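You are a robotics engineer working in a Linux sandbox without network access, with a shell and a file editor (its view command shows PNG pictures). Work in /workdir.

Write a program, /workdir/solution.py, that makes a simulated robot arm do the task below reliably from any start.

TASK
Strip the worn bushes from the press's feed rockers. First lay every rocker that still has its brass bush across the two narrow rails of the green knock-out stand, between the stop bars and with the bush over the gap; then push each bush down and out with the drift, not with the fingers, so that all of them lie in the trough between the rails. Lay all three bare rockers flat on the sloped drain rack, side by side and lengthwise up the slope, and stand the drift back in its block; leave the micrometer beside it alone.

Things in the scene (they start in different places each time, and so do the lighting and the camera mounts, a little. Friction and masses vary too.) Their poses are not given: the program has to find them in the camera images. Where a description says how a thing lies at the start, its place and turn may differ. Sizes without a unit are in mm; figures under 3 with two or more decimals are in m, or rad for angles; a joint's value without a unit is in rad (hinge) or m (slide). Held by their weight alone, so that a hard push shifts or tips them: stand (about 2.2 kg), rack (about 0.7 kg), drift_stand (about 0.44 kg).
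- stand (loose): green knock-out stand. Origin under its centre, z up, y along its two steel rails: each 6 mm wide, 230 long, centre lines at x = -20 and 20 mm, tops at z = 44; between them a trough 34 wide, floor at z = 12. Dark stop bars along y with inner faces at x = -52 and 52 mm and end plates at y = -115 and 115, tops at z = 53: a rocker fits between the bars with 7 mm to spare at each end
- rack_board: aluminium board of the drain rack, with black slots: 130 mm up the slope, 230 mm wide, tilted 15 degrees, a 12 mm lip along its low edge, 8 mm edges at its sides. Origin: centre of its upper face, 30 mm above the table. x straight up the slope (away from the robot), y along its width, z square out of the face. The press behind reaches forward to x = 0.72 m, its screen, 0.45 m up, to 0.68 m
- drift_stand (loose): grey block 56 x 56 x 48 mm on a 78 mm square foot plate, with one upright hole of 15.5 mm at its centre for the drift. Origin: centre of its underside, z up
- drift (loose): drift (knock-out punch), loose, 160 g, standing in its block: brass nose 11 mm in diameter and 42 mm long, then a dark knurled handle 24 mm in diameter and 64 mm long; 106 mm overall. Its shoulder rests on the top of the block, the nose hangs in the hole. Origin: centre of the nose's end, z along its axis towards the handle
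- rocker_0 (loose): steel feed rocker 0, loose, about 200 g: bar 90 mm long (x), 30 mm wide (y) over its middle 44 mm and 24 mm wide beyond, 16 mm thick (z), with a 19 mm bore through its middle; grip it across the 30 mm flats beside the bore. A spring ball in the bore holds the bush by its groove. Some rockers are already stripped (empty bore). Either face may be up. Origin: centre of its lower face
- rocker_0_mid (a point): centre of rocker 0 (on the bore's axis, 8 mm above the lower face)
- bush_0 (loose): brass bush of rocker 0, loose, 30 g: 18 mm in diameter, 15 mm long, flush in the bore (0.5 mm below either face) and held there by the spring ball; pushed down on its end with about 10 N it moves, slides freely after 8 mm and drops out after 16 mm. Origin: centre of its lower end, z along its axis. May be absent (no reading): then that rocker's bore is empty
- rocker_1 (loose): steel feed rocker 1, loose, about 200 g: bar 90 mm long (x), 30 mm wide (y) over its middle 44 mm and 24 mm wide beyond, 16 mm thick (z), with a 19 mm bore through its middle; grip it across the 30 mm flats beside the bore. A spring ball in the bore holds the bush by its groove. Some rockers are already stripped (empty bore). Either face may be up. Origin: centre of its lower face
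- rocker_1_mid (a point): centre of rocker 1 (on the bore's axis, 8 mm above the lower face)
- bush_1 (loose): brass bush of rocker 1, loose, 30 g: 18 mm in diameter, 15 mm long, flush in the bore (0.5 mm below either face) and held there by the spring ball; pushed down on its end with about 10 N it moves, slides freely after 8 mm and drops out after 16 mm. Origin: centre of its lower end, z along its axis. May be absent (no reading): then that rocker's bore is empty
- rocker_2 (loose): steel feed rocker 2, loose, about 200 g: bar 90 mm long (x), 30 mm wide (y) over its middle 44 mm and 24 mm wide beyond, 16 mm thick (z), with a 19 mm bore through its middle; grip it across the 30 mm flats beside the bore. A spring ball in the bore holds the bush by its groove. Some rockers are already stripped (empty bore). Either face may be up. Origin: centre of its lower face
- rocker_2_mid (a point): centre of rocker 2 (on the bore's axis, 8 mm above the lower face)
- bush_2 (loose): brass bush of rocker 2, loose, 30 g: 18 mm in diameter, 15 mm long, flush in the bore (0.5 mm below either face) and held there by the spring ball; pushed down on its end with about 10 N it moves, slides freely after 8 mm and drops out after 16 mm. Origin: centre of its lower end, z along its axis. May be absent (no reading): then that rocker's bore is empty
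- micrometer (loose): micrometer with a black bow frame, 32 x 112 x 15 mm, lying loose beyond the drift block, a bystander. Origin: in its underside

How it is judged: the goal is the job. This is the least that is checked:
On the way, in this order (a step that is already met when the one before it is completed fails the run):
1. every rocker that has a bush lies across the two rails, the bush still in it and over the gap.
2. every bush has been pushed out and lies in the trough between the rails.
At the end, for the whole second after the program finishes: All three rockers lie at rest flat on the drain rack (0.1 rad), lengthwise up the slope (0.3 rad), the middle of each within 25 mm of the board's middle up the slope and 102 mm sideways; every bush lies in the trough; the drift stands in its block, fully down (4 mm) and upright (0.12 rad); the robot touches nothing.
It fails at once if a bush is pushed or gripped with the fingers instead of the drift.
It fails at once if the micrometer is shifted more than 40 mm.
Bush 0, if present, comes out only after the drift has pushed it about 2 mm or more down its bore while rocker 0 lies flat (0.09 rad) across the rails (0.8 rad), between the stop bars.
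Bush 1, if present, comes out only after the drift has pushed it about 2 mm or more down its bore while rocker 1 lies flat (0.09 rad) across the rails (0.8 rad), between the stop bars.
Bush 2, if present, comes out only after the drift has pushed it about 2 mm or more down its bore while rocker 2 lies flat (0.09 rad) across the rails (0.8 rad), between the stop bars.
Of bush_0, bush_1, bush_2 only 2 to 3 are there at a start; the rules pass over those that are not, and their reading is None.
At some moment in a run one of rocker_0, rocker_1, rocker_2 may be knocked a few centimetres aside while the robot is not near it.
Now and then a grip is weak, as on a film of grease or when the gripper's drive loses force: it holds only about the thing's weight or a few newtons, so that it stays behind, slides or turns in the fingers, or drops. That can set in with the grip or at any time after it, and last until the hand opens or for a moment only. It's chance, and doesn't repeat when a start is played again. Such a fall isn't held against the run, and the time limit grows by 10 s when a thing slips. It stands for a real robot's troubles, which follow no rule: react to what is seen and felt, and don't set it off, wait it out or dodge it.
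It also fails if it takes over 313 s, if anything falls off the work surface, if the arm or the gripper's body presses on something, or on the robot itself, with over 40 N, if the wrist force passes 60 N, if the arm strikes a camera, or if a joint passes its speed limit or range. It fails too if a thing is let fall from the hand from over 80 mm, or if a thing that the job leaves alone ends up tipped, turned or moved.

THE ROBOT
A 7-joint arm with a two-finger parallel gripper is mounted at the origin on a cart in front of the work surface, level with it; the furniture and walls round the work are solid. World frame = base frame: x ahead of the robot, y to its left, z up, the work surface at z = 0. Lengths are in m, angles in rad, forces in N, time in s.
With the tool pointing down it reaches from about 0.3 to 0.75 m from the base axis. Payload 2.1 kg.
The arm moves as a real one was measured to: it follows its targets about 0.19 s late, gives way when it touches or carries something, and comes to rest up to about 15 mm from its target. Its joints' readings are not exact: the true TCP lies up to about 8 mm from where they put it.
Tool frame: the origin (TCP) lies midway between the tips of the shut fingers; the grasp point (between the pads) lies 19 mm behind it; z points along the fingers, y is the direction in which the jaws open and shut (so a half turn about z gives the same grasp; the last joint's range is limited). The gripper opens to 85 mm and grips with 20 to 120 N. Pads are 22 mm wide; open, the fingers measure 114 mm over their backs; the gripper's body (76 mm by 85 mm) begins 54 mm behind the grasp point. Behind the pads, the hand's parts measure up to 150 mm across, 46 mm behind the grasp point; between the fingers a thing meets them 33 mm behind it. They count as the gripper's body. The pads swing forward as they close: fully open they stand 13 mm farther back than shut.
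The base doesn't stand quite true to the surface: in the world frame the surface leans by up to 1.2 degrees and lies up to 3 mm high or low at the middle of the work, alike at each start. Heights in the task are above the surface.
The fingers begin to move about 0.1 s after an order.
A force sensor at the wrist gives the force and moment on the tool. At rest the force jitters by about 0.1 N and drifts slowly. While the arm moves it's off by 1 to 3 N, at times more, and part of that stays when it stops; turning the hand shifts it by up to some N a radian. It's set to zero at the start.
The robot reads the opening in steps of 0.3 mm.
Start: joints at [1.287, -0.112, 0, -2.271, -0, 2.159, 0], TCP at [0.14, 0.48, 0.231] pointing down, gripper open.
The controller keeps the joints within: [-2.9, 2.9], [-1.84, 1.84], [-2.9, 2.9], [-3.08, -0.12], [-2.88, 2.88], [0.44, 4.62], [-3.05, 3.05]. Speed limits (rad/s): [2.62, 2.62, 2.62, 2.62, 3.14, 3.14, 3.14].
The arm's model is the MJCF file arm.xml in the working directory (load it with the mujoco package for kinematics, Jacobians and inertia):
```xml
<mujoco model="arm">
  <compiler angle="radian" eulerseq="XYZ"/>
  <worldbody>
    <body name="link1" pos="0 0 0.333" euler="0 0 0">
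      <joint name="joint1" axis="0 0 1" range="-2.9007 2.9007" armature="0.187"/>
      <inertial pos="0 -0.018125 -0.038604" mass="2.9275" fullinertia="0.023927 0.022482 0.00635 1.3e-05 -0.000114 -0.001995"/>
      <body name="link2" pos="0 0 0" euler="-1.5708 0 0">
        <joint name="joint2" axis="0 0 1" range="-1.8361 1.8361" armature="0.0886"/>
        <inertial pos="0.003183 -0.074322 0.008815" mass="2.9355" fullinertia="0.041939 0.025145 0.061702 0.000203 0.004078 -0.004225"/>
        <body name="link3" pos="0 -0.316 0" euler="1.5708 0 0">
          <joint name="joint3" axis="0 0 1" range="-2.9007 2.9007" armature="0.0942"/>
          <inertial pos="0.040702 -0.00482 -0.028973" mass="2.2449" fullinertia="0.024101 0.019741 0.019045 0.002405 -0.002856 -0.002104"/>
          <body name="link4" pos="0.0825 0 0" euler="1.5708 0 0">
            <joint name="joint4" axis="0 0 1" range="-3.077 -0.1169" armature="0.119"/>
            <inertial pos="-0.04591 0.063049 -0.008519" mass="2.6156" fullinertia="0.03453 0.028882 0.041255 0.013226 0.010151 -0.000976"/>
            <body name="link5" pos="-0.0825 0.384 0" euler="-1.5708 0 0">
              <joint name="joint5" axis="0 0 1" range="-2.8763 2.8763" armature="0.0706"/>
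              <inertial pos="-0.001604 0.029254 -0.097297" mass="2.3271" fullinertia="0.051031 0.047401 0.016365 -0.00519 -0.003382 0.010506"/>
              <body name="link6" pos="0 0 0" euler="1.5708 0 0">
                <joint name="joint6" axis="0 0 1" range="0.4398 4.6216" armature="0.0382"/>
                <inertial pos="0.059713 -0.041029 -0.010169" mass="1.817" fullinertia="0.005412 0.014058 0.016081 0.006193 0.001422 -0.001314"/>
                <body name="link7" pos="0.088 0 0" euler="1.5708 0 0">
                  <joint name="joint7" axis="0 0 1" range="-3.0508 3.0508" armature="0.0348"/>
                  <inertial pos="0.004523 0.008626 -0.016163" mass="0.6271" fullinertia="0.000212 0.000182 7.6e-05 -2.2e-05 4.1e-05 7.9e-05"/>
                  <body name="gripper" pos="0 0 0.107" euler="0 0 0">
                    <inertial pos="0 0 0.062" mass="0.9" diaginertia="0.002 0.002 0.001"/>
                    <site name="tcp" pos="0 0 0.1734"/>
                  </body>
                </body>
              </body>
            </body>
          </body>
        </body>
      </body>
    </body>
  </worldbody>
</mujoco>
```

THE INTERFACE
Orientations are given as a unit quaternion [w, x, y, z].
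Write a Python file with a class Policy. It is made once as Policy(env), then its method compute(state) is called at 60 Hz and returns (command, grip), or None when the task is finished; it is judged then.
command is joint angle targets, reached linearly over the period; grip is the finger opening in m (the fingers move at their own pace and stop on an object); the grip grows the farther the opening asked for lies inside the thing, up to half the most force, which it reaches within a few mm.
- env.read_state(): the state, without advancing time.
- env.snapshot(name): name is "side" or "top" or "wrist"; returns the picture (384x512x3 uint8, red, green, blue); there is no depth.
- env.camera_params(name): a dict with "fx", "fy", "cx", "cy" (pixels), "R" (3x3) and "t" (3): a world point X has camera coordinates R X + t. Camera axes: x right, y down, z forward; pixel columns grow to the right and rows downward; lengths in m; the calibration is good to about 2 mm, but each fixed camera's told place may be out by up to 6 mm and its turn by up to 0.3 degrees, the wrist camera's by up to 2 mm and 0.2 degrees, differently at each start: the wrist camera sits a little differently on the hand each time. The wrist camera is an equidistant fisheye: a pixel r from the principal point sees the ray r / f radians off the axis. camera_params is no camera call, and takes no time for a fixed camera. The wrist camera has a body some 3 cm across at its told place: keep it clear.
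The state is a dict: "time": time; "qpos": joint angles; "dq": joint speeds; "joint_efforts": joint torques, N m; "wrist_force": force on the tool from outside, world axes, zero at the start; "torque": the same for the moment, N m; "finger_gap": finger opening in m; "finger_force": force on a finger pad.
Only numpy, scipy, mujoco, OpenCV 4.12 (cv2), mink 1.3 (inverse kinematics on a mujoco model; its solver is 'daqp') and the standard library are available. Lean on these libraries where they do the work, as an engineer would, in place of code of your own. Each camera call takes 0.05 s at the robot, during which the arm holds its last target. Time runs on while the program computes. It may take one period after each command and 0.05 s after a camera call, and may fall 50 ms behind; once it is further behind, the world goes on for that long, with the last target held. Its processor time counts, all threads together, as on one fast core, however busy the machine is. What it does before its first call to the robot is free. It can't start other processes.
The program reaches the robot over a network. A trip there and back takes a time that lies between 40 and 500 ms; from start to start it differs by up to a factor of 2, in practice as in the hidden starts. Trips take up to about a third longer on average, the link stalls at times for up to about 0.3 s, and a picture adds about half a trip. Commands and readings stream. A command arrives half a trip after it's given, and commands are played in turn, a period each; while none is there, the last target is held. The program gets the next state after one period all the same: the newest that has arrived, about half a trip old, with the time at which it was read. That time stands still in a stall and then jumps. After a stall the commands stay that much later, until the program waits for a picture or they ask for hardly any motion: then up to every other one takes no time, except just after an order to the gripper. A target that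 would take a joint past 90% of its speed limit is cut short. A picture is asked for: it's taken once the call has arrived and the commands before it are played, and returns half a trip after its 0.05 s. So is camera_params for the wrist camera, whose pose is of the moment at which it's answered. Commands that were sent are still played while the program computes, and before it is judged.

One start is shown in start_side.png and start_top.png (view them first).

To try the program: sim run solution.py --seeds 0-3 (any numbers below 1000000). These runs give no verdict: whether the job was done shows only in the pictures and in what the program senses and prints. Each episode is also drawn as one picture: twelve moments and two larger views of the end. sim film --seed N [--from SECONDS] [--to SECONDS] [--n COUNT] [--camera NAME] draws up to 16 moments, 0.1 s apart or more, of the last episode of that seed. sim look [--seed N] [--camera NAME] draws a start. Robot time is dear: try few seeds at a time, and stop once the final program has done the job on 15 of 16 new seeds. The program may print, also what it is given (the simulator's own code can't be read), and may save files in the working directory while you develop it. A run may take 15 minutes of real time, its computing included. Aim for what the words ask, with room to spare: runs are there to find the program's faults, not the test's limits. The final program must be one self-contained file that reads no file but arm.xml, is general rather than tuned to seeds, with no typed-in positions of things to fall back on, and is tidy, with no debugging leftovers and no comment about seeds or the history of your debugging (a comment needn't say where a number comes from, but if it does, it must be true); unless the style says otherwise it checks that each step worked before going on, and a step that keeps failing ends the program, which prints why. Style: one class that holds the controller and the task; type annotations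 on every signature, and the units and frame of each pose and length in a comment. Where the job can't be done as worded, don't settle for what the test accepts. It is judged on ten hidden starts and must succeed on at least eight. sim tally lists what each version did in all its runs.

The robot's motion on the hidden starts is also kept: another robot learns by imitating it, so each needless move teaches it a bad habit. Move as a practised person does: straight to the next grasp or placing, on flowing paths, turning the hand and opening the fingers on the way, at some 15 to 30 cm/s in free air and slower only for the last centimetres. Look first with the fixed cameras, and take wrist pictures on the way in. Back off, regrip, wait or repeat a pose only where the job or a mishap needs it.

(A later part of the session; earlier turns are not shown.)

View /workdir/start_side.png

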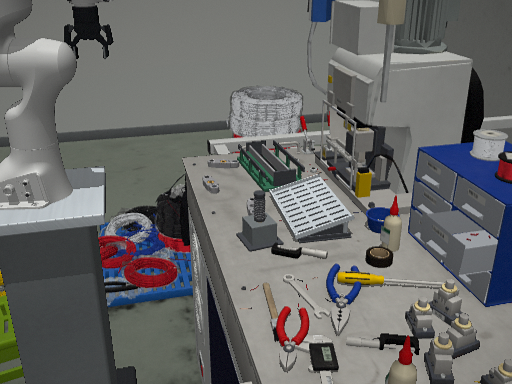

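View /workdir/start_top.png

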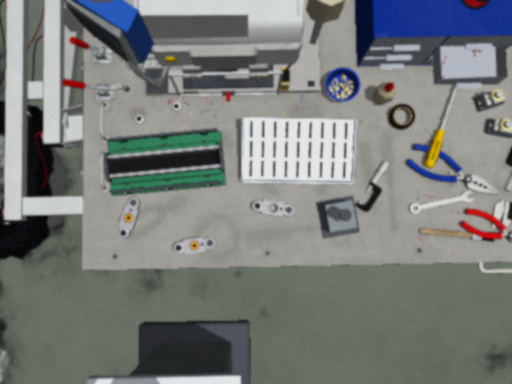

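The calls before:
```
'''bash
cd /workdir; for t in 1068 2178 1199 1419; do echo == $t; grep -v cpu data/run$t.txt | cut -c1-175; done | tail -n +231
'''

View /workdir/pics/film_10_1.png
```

```text
 23.91 PIC 9 wrist err [ 0.2 -0.5 -0.6] dq 0.015
 23.91   in_hand True [-0.8 -0.9 13.8] [-0.1  0.2  0. ] m 0.71 was [-0.9 -0.8 13.7] [-0.1  0.2  0. ]
 23.91   locate [ 612.4 -286.9    3.8] [-0.5  0.1 -0.3] m 0.60 d [-1.1  0.   0.5]
 23.91   spot rocker 1 True [ 613.4 -352.1   57. ] [-0.6  0.3 -0.3] m 0.79 d [-1.1  0.3 -0. ] brass 0.25 on stand [  1.4 -65.4  52.9] [-0.1  0.2 -0. ]
 23.91   spot rocker 2 True [ 614.8 -222.1   55.3] [-0.2  0.4 -0.1] m 0.80 d [-1.2  0.1  0.6] brass 0.75 on stand [ 1.7 64.6 51.8] [0.3 0.3 0.2]
 23.91   spot rocker 3 True [ 614.3 -287.9   56.2] [-0.2  0.2 -0.2] m 0.78 d [-1.1  0.3  0.4] brass 1.00 on stand [ 1.8 -1.2 52.4] [0.3 0.1 0.1]
 25.97 PIC 10 wrist err [ 0.5 -0.  -0.1] dq 0.016
 25.97   in_hand True [-0.8 -0.9 13.9] [-0.1  0.3  0. ] m 0.70 was [-0.8 -0.9 13.8] [-0.1  0.2  0. ]
 25.97   locate [ 611.3 -285.6    5. ] [-0.5  0.1 -0.3] m 0.61 d [-1.1  1.3  1.2]
 25.97   spot rocker 1 True [ 612.4 -350.9   57.5] [-0.5  0.3 -0.3] m 0.83 d [-1.   1.2  0.6] brass 0.00 on stand [  1.5 -65.5  52.2] [ 0.   0.2 -0. ]
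 25.97   spot rocker 2 True [ 613.6 -220.9   56. ] [-0.3  0.4 -0.1] m 0.76 d [-1.1  1.2  0.7] brass 1.00 on stand [ 1.7 64.5 51.3] [0.2 0.3 0.2]
 25.97   spot rocker 3 True [ 613.2 -286.7   56.9] [-0.3  0.3 -0.2] m 0.79 d [-1.2  1.2  0.7] brass 0.25 on stand [ 1.7 -1.4 51.9] [0.2 0.2 0.1]
 28.82 PIC 11 wrist err [-0.8  1.   0.4] dq 0.006
 28.82   in_hand True [-0.7 -1.1 13.8] [-0.1  0.4  0. ] m 0.71 was [-0.8 -0.9 13.9] [-0.1  0.3  0. ]
 28.82   locate [ 446.8 -425.5    5.2] [84.6  0.3  0.1] m 0.60 d [-0.4 -0.3 -1.3]
 30.18 HALT F [-1.8  2.4 12.4] at [ 448.1 -424.2   72.8]
 30.18 release gap 22.5 ff 61 F [-1.8  2.4 12.4] err [0. 0. 0.]
 32.05 PIC 12 wrist err [-1.3 -1.9 -1.3] dq 0.018
 32.05   spot rocker 1 True [ 614.5 -351.4   58.3] [-0.4  0.5 -0.3] m 0.76 d [ 2.1 -0.5  0.7] brass 0.08 on stand [  3.6 -66.   52.9] [ 0.1  0.4 -0. ]
 33.19 grip rocker 1 True gap 28.6 ff 41 F [ 0.7 -0.7 -1.5] err [-0.1 -0.8  1.8]
 34.77 PIC 13 wrist err [-0.2 -2.3  0.4] dq 0.013
 34.77   in_hand True [-0.7 -0.7  2.7] [-0.2  0.7  0.1] m 0.65 was [0.1 0.8 2.7] [0.  0.1 0.1]
 34.77   locate [619.4 -30.8  34.7] [ -5.3 -15.    0.2] m 0.88 d [ 6.8 -0.4  4.7]
 35.63 HALT F [-1.3 -0.9  1.2] at [604.2 -94.8  39.3]
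 35.63 release gap 28.1 ff 61 F [-1.3 -0.9  1.2] err [0. 0. 0.]
 37.17 PIC 14 wrist err [-0.3  0.7 -0.9] dq 0.002
 37.17   spot rocker 2 True [ 612.7 -219.    57. ] [-0.3  0.6 -0.1] m 0.74 d [-1.   1.9  1. ] brass 0.17 on stand [ 0.7 66.3 52.3] [0.2 0.5 0.2]
 38.27 grip rocker 2 True gap 28.9 ff 39 F [-0.5 -0.2  2.3] err [ 0.5 -0.  -0.4]
 39.61 PIC 15 wrist err [-0.1 -0.8 -0.3] dq 0.017
 39.61   in_hand True [-1.2 -0.7  5.2] [-0.2  0.7  0. ] m 0.67 was [-0.5  0.   4.9] [-0.   0.1  0.1]
 39.61   locate [618.  -29.7  35.4] [ -5.4 -15.    0.1] m 0.78 d [-1.3  1.1  0.7]
 39.61   spot rocker 1 True [590.3 -94.4  37.7] [ -5.6 -14.9   0.3] m 0.73 d [-14.1   0.9  -4.3] brass 0.00 on rack [-20.2 -67.    8. ] [-0.3  0.   0.1]
 40.55 HALT F [-2.5 -0.6  2.4] at [610.5 -28.8  36.9]
 40.55 release gap 28.4 ff 60 F [-2.5 -0.6  2.4] err [0. 0. 0.]
 42.40 PIC 16 wrist err [ 0.7  2.4 -0.5] dq 0.013
 42.40   spot rocker 3 True [ 613.6 -285.8   57.6] [-0.2  0.5 -0.2] m 0.75 d [0.4 0.9 0.7] brass 0.17 on stand [ 2.1 -0.4 52.5] [0.3 0.3 0.1]
 43.52 grip rocker 3 True gap 28.9 ff 39 F [-0.1 -0.2  1.6] err [0.3 0.3 0.1]
 45.31 PIC 17 wrist err [-0.  -2.4  0.1] dq 0.019
 45.31   in_hand True [-0.7 -0.8  4.1] [-0.2  0.9  0.1] m 0.61 was [-0.2 -0.3  4.4] [0.  0.1 0.1]
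 45.31   locate [616.6 -28.7  34.8] [ -5.4 -15.    0.2] m 0.65 d [-1.4  1.1 -0.6]
 45.31   spot rocker 1 True [589.3 -63.   35.9] [ 19.4 -13.8  -6. ] m 0.81 d [-1.  31.4 -1.8] brass 0.00 on rack [-22.9 -36.8   7.4] [24.  -0.1  0.1]
 45.31   spot rocker 2 True [595.4 -25.5  36.8] [ -1.1 -14.9  -1. ] m 0.78 d [-13.7   3.7  -5.2] brass 0.00 on rack [-20.1   1.1   7.5] [ 4.1  0.1 -0. ]
 46.35 HALT F [-2.6 -0.   2.3] at [614.8  37.4  37.4]
 46.35 release gap 28.4 ff 61 F [-2.6 -0.   2.3] err [0. 0. 0.]
 47.62 PIC 18 wrist err [-0.3 -0.2  0.2] dq 0.007
 47.62   spot rocker 1 True [591.2 -63.   37. ] [ 19.5 -13.6  -6. ] m 0.72 d [1.9 0.  1.1] brass 0.00 on rack [-20.7 -36.6   8. ] [24.2  0.1  0.1]
 48.36 HALT F [-7.5  0.4 18.9] at [589.7 -63.7  40.7]
 49.06 PIC 19 wrist err [-0.9  0.6  0.1] dq 0.003
 49.06   spot rocker 1 True [593.7 -63.9  37. ] [ 19.6 -13.4  -6. ] m 0.73 d [ 2.5 -0.9 -0.1] brass 0.00 on rack [-18.3 -37.2   7.3] [24.3  0.3  0.1]
 49.77 HALT F [-7.5  0.1 19. ] at [592.2 -63.8  40.5]
== 1419
  0.17 PIC 0 top err [ 0. -0.  0.] dq 0.002
  0.17 trip 0.050 stand [ 601. -285.   -0.] [1.4 0.  0. ] rack [601.8 -30.9  30. ] [  2.2 -15.   -0. ] block [ 446.6 -402.7    0. ] [68.8  0.   0. ]
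  0.17   rocker 1 [ 486.1 -309.     8. ] [4.6 0.  0. ] True
  0.17   rocker 2 [486.1  13.2   8. ] [22.9  0.   0. ] True
  0.17   rocker 3 [ 484.  -135.4    8. ] [174.2   0.    0. ] True
  3.12 PIC 1 wrist err [ 0.8  0.2 -0.1] dq 0.002
  3.12   spot rocker 2 True [495.6   8.1  11.4] [23.6  0.1 -0. ] m 0.75 d [ 9.6 -5.1  3.4] brass 1.00
  4.65 grip rocker 2 True gap 28.9 ff 40 F [0.1 0.6 1.1] err [1.9 0.2 0.9]
  6.53 PIC 2 wrist err [-1.3  2.6 -1.5] dq 0.015
  6.53   in_hand True [-2.4 -0.8  3.2] [0.2 0.8 0. ] m 0.64 was [-1.9  0.6  3.6] [-0.1  0.1  0. ]
  6.53   locate [ 608.4 -292.1    3.7] [ 0.4 -0.  -0. ] m 0.73 d [ 7.4 -7.   3.7]
  7.50 HALT F [-1.   1.4  2.9] at [ 609.9 -223.7   51.9]
  7.50 release gap 28.4 ff 60 F [-1.   1.4  2.9] err [0. 0. 0.]
  9.01 PIC 3 wrist err [0.7 0.6 0.1] dq 0.005
  9.01   spot rocker 1 True [ 494.9 -316.9   12.1] [ 4.3  0.1 -0. ] m 0.75 d [ 8.9 -7.9  4.1] brass 1.00
 10.40 grip rocker 1 True gap 28.4 ff 53 F [-0.5  1.2  2.1] err [ 1.  -0.2  2.4]
 11.64 PIC 4 wrist err [-1.4  0.7 -1.4] dq 0.032
 11.64   in_hand True [-1.3 -0.7  2.1] [0.1 0.8 0.1] m 0.64 was [-0.9  0.3  2.1] [-0.1  0.1  0.1]
 11.64   locate [ 609.1 -293.7    1.8] [ 0.4 -0.  -0.1] m 0.70 d [ 0.7 -1.7 -1.9]
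 11.64   spot rocker 2 True [ 610.4 -227.8   54.2] [ 0.6 -0.1 -0.1] m 0.72 d [ 1.3 -1.7 -1.3] brass 0.88 on stand [ 1.8 65.8 52.5] [ 0.3 -0.  -0. ]
 12.39 HALT F [-0.3  1.1  1.4] at [ 609.  -293.5   53.3]
 12.39 release gap 28.4 ff 60 F [-0.3  1.1  1.4] err [0. 0. 0.]
 14.14 PIC 5 wrist err [ 0.8 -1.9  0.9] dq 0.003
 14.14   spot rocker 3 True [ 493.2 -141.9   11.6] [-5.3  0.1 -0. ] m 0.74 d [ 9.2 -6.5  3.6] brass 1.00
 15.52 grip rocker 3 True gap 28.9 ff 39 F [0.1 0.6 0.1] err [ 1.  -1.   1.4]
 17.27 PIC 6 wrist err [-1.1  0.7  0.2] dq 0.018
 17.27   in_hand True [-1.9 -0.8  2.9] [0.  0.5 0. ] m 0.63 was [-1.1  0.9  3.1] [0.  0.1 0. ]
 17.27   locate [ 610.8 -293.3    0.9] [ 0.4 -0.  -0.2] m 0.58 d [ 1.7  0.4 -0.9]
 17.27   spot rocker 1 True [ 610.3 -296.    55. ] [ 0.8  0.1 -0.2] m 0.75 d [ 1.4 -1.3 -0.5] brass 1.00 on stand [-0.5 -2.8 54.1] [0.4 0.1 0. ]
 17.27   spot rocker 2 True [ 612.2 -227.5   52.7] [ 0.7  0.2 -0.1] m 0.78 d [ 1.8  0.3 -1.5] brass 0.79 on stand [ 1.9 65.7 52. ] [0.3 0.2 0.1]
 17.98 HALT F [-2.9  2.5 10.9] at [ 611.9 -356.5   52.7]
 17.98 release gap 28.4 ff 61 F [-2.9  2.5 10.9] err [0. 0. 0.]
 19.65 PIC 7 wrist err [0.6 0.1 0. ] dq 0.006
 19.65   locate [ 453.8 -413.1    4.1] [68.9  0.3 -0. ] m 0.64 d [  7.2 -10.3   4.1]
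 20.93 grip the drift True gap 22.8 ff 59 F [-1.1  1.5  0.1] err [ 0.4 -0.   2.5]
 21.50 release gap 15.6 ff 0 F [-2.8  0.8  1.6] err [-73.2 -17.2 -17.7]
 22.54 PIC 8 wrist err [ 0.2 -1.5 -0.5] dq 0.013
 22.54   locate [ 454.5 -413.     4.4] [69.1  0.2  0.1] m 0.68 d [0.6 0.1 0.3]
 23.83 grip the drift True gap 22.8 ff 59 F [1.  0.4 0.5] err [0.9 0.2 1.8]
 24.39 release gap 15.9 ff 0 F [-1.7  0.4  1.2] err [-72.7 -16.5 -17.4]
 25.43 PIC 9 wrist err [ 0.1 -1.1 -0.7] dq 0.009
 25.43   locate [ 454.2 -413.2    4.8] [69.   0.1  0.1] m 0.71 d [-0.3 -0.2  0.5]
 26.78 grip the drift True gap 22.8 ff 60 F [-0.8  1.7  4.7] err [1.2 0.9 1.9]
 28.22 PIC 10 wrist err [-1.5  0.5 -1.6] dq 0.012
 28.22   in_hand True [-0.9 -1.7 13.2] [-0.1  0.1  0. ] m 0.55 was [-1.2 -0.9 13.1] [-0.1  0.1  0. ]
 28.22   locate [ 610.9 -294.6    0.8] [ 0.3  0.  -0.2] m 0.59 d [ 0.1 -1.3 -0.1]
 28.22   spot rocker 1 True [ 610.8 -296.9   53.5] [ 0.8  0.2 -0.2] m 0.81 d [ 0.5 -0.9 -1.5] brass 1.00 on stand [-0.1 -2.5 52.7] [0.5 0.2 0.1]
 28.22   spot rocker 2 True [ 612.5 -228.6   52.1] [ 0.5  0.3 -0.1] m 0.81 d [ 0.3 -1.1 -0.5] brass 1.00 on stand [ 2.  65.8 51.7] [0.3 0.2 0.1]
 28.22   spot rocker 3 True [ 612.5 -359.8   54.2] [ 0.7  0.1 -0.3] m 0.80 d [ 0.9 -1.9 -1.7] brass 1.00 on stand [  1.2 -65.4  53.2] [ 0.4  0.1 -0. ]
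 30.38 PIC 11 wrist err [ 0.3 -0.1 -0.6] dq 0.014
 30.38   in_hand True [-0.6 -1.8 13.2] [-0.1  0.3  0. ] m 0.54 was [-0.9 -1.7 13.2] [-0.1  0.1  0. ]
 30.38   locate [ 610.2 -294.2    1.4] [ 0.3  0.1 -0.3] m 0.60 d [-0.7  0.4  0.6]
 30.38   spot rocker 1 True [ 610.  -296.4   53.7] [ 1.   0.4 -0.2] m 0.78 d [-0.7  0.5  0.2] brass 1.00 on stand [-0.2 -2.4 52.3] [0.7 0.3 0.1]
 30.38   spot rocker 2 True [ 611.7 -228.3   52.9] [ 0.8  0.4 -0.1] m 0.83 d [-0.8  0.3  0.8] brass 1.00 on stand [ 1.8 65.7 51.8] [0.5 0.3 0.2]
 30.38   spot rocker 3 True [ 611.8 -359.3   54.2] [ 0.6  0.2 -0.3] m 0.83 d [-0.6  0.5 -0. ] brass 0.25 on stand [  1.3 -65.4  52.5] [ 0.3  0.1 -0. ]
 32.49 PIC 12 wrist err [ 0.3 -0.2 -0.4] dq 0.013
 32.49   in_hand True [-0.1 -1.8 13.3] [-0.1  0.6  0. ] m 0.62 was [-0.6 -1.8 13.2] [-0.1  0.3  0. ]
 32.49   locate [ 609.  -293.4    2.6] [ 0.2  0.1 -0.3] m 0.62 d [-1.1  0.8  1.2]
 32.49   spot rocker 1 True [ 609.  -295.7   54.3] [ 0.7  0.4 -0.2] m 0.84 d [-1.   0.7  0.5] brass 0.29 on stand [-0.1 -2.5 51.7] [0.5 0.3 0.1]
 32.49   spot rocker 2 True [ 610.6 -227.5   53.8] [ 0.6  0.5 -0.1] m 0.79 d [-1.2  0.8  0.9] brass 1.00 on stand [ 1.8 65.7 51.6] [0.4 0.4 0.2]
 32.49   spot rocker 3 True [ 610.9 -358.7   54.7] [ 0.6  0.1 -0.3] m 0.84 d [-1.   0.7  0.5] brass 0.00 on stand [  1.5 -65.5  51.8] [0.4 0.  0. ]
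 35.45 PIC 13 wrist err [ 0.4  0.7 -0.9] dq 0.024
 35.45   in_hand True [ 0.6 -1.8 13.7] [-0.1  1.1  0. ] m 0.56 was [-0.1 -1.8 13.3] [-0.1  0.6  0. ]
 35.45   locate [ 454.4 -412.2    2.1] [68.9  0.2  0.1] m 0.65 d [ 0.3  1.  -2.7]
 36.79 HALT F [-1.4  2.7 11.8] at [ 455.1 -409.6   71.8]
 36.79 release gap 22.8 ff 61 F [-1.4  2.7 11.8] err [0. 0. 0.]
 38.76 PIC 14 wrist err [ 0.5 -1.9 -0.8] dq 0.011
 38.76   spot rocker 3 True [ 612.7 -358.8   55.6] [ 0.6  0.3 -0.3] m 0.73 d [ 1.9 -0.1  0.9] brass 0.17 on stand [  3.4 -65.6  52.7] [0.3 0.2 0. ]
 39.98 grip rocker 3 True gap 28.9 ff 46 F [-0.6  1.7  4.4] err [-0.2 -0.7  0.2]
 41.67 PIC 15 wrist err [ 0.2 -2.8  0.3] dq 0.007
 41.67   in_hand True [-0.6 -0.7  3.9] [0.1 0.6 0.1] m 0.66 was [0.2 0.7 4.3] [-0.  -0.   0.1]
 41.67   locate [614.  -36.4  32.6] [  1.2 -15.    0.1] m 0.89 d [12.2 -5.5  2.6]
 42.67 HALT F [-2.   0.1  3.1] at [ 606.6 -102.    35.1]
 42.67 release gap 28.4 ff 60 F [-2.   0.1  3.1] err [0. 0. 0.]
 44.10 PIC 16 wrist err [-0.4  0.8 -1.1] dq 0.004
 44.10   spot rocker 2 True [ 609.6 -226.1   54.7] [ 0.7  0.6 -0.1] m 0.76 d [-1.   1.4  0.9] brass 0.17 on stand [ 0.8 67.1 52.5] [0.4 0.6 0.2]
 45.25 grip rocker 2 True gap 28.6 ff 58 F [-2.3  1.5  9.1] err [ 0.6  0.  -0.4]
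 46.58 PIC 17 wrist err [-0.1 -0.8 -0.4] dq 0.007
 46.58   in_hand True [-1.  -0.7  5.2] [-0.   0.7  0. ] m 0.68 was [-0.6 -0.   4.9] [-0.   0.1  0. ]
 46.58   locate [613.3 -35.3  33.1] [  1.4 -15.    0. ] m 0.79 d [-0.7  1.1  0.5]
 46.58   spot rocker 3 True [ 593.4 -102.8   35.5] [  1.  -15.1   0.2] m 0.79 d [-13.5  -0.2  -3.5] brass 0.00 on rack [-20.1 -67.    7.9] [-0.4 -0.1  0.1]
 47.72 HALT F [-1.9  0.4  1.9] at [606.4 -35.6  34.9]
 47.72 release gap 28.4 ff 60 F [-1.9  0.4  1.9] err [0. 0. 0.]
 49.89 PIC 18 wrist err [ 0.2  2.  -0.4] dq 0.002
 49.89   spot rocker 1 True [ 609.5 -294.8   55. ] [ 0.8  0.5 -0.2] m 0.74 d [0.5 0.9 0.7] brass 0.21 on stand [ 0.4 -1.6 52.4] [0.6 0.4 0.1]
 51.02 grip rocker 1 True gap 28.9 ff 41 F [ 0.3  0.7 -0.4] err [0.8 1.3 0.3]
 52.83 PIC 19 wrist err [ 0.3 -3.   0.1] dq 0.007
 52.83   in_hand True [-1.5 -0.7  4.6] [-0.1  0.7  0. ] m 0.65 was [-0.8 -1.3  4.2] [-0.1  0.1  0. ]
 52.83   locate [611.9 -34.8  32.3] [  1.4 -15.    0.1] m 0.67 d [-1.4  0.5 -0.7]
 52.83   spot rocker 2 True [590.4 -36.5  34.8] [  1.8 -15.   -0.1] m 0.82 d [-14.6  -0.4  -5.1] brass 0.00 on rack [-20.1  -1.2   8. ] [ 0.4  0.  -0. ]
 52.83   spot rocker 3 True [ 592.5 -102.7   34.1] [  1.  -15.2   0.2] m 0.81 d [-1.   0.2 -1.4] brass 0.00 on rack [-19.8 -67.4   7.2] [-0.3 -0.1  0. ]
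 53.76 HALT F [-1.5  0.4  1.6] at [602.5  29.1  35.1]
 53.76 release gap 28.4 ff 60 F [-1.5  0.4  1.6] err [0. 0. 0.]
 54.82 PIC 20 wrist err [-0.6 -0.6  0.4] dq 0.017
 54.82   spot rocker 1 True [588.4  28.4  34.1] [  2.3 -14.9  -0.2] m 0.79 d [-13.1  -0.5  -5.3] brass 0.00 on rack [-20.7  63.8   7.4] [ 0.9  0.1 -0. ]
 54.82   spot rocker 2 True [589.9 -36.   33.9] [  1.7 -15.   -0.1] m 0.82 d [-0.4  0.5 -0.9] brass 0.00 on rack [-20.8  -0.7   7.2] [ 0.3  0.  -0. ]
 54.82   spot rocker 3 True [ 591.7 -101.9   33.5] [  1.  -15.3   0.2] m 0.81 d [-0.8  0.8 -0.7] brass 0.00 on rack [-20.8 -66.6   6.8] [-0.4 -0.2  0. ]
```

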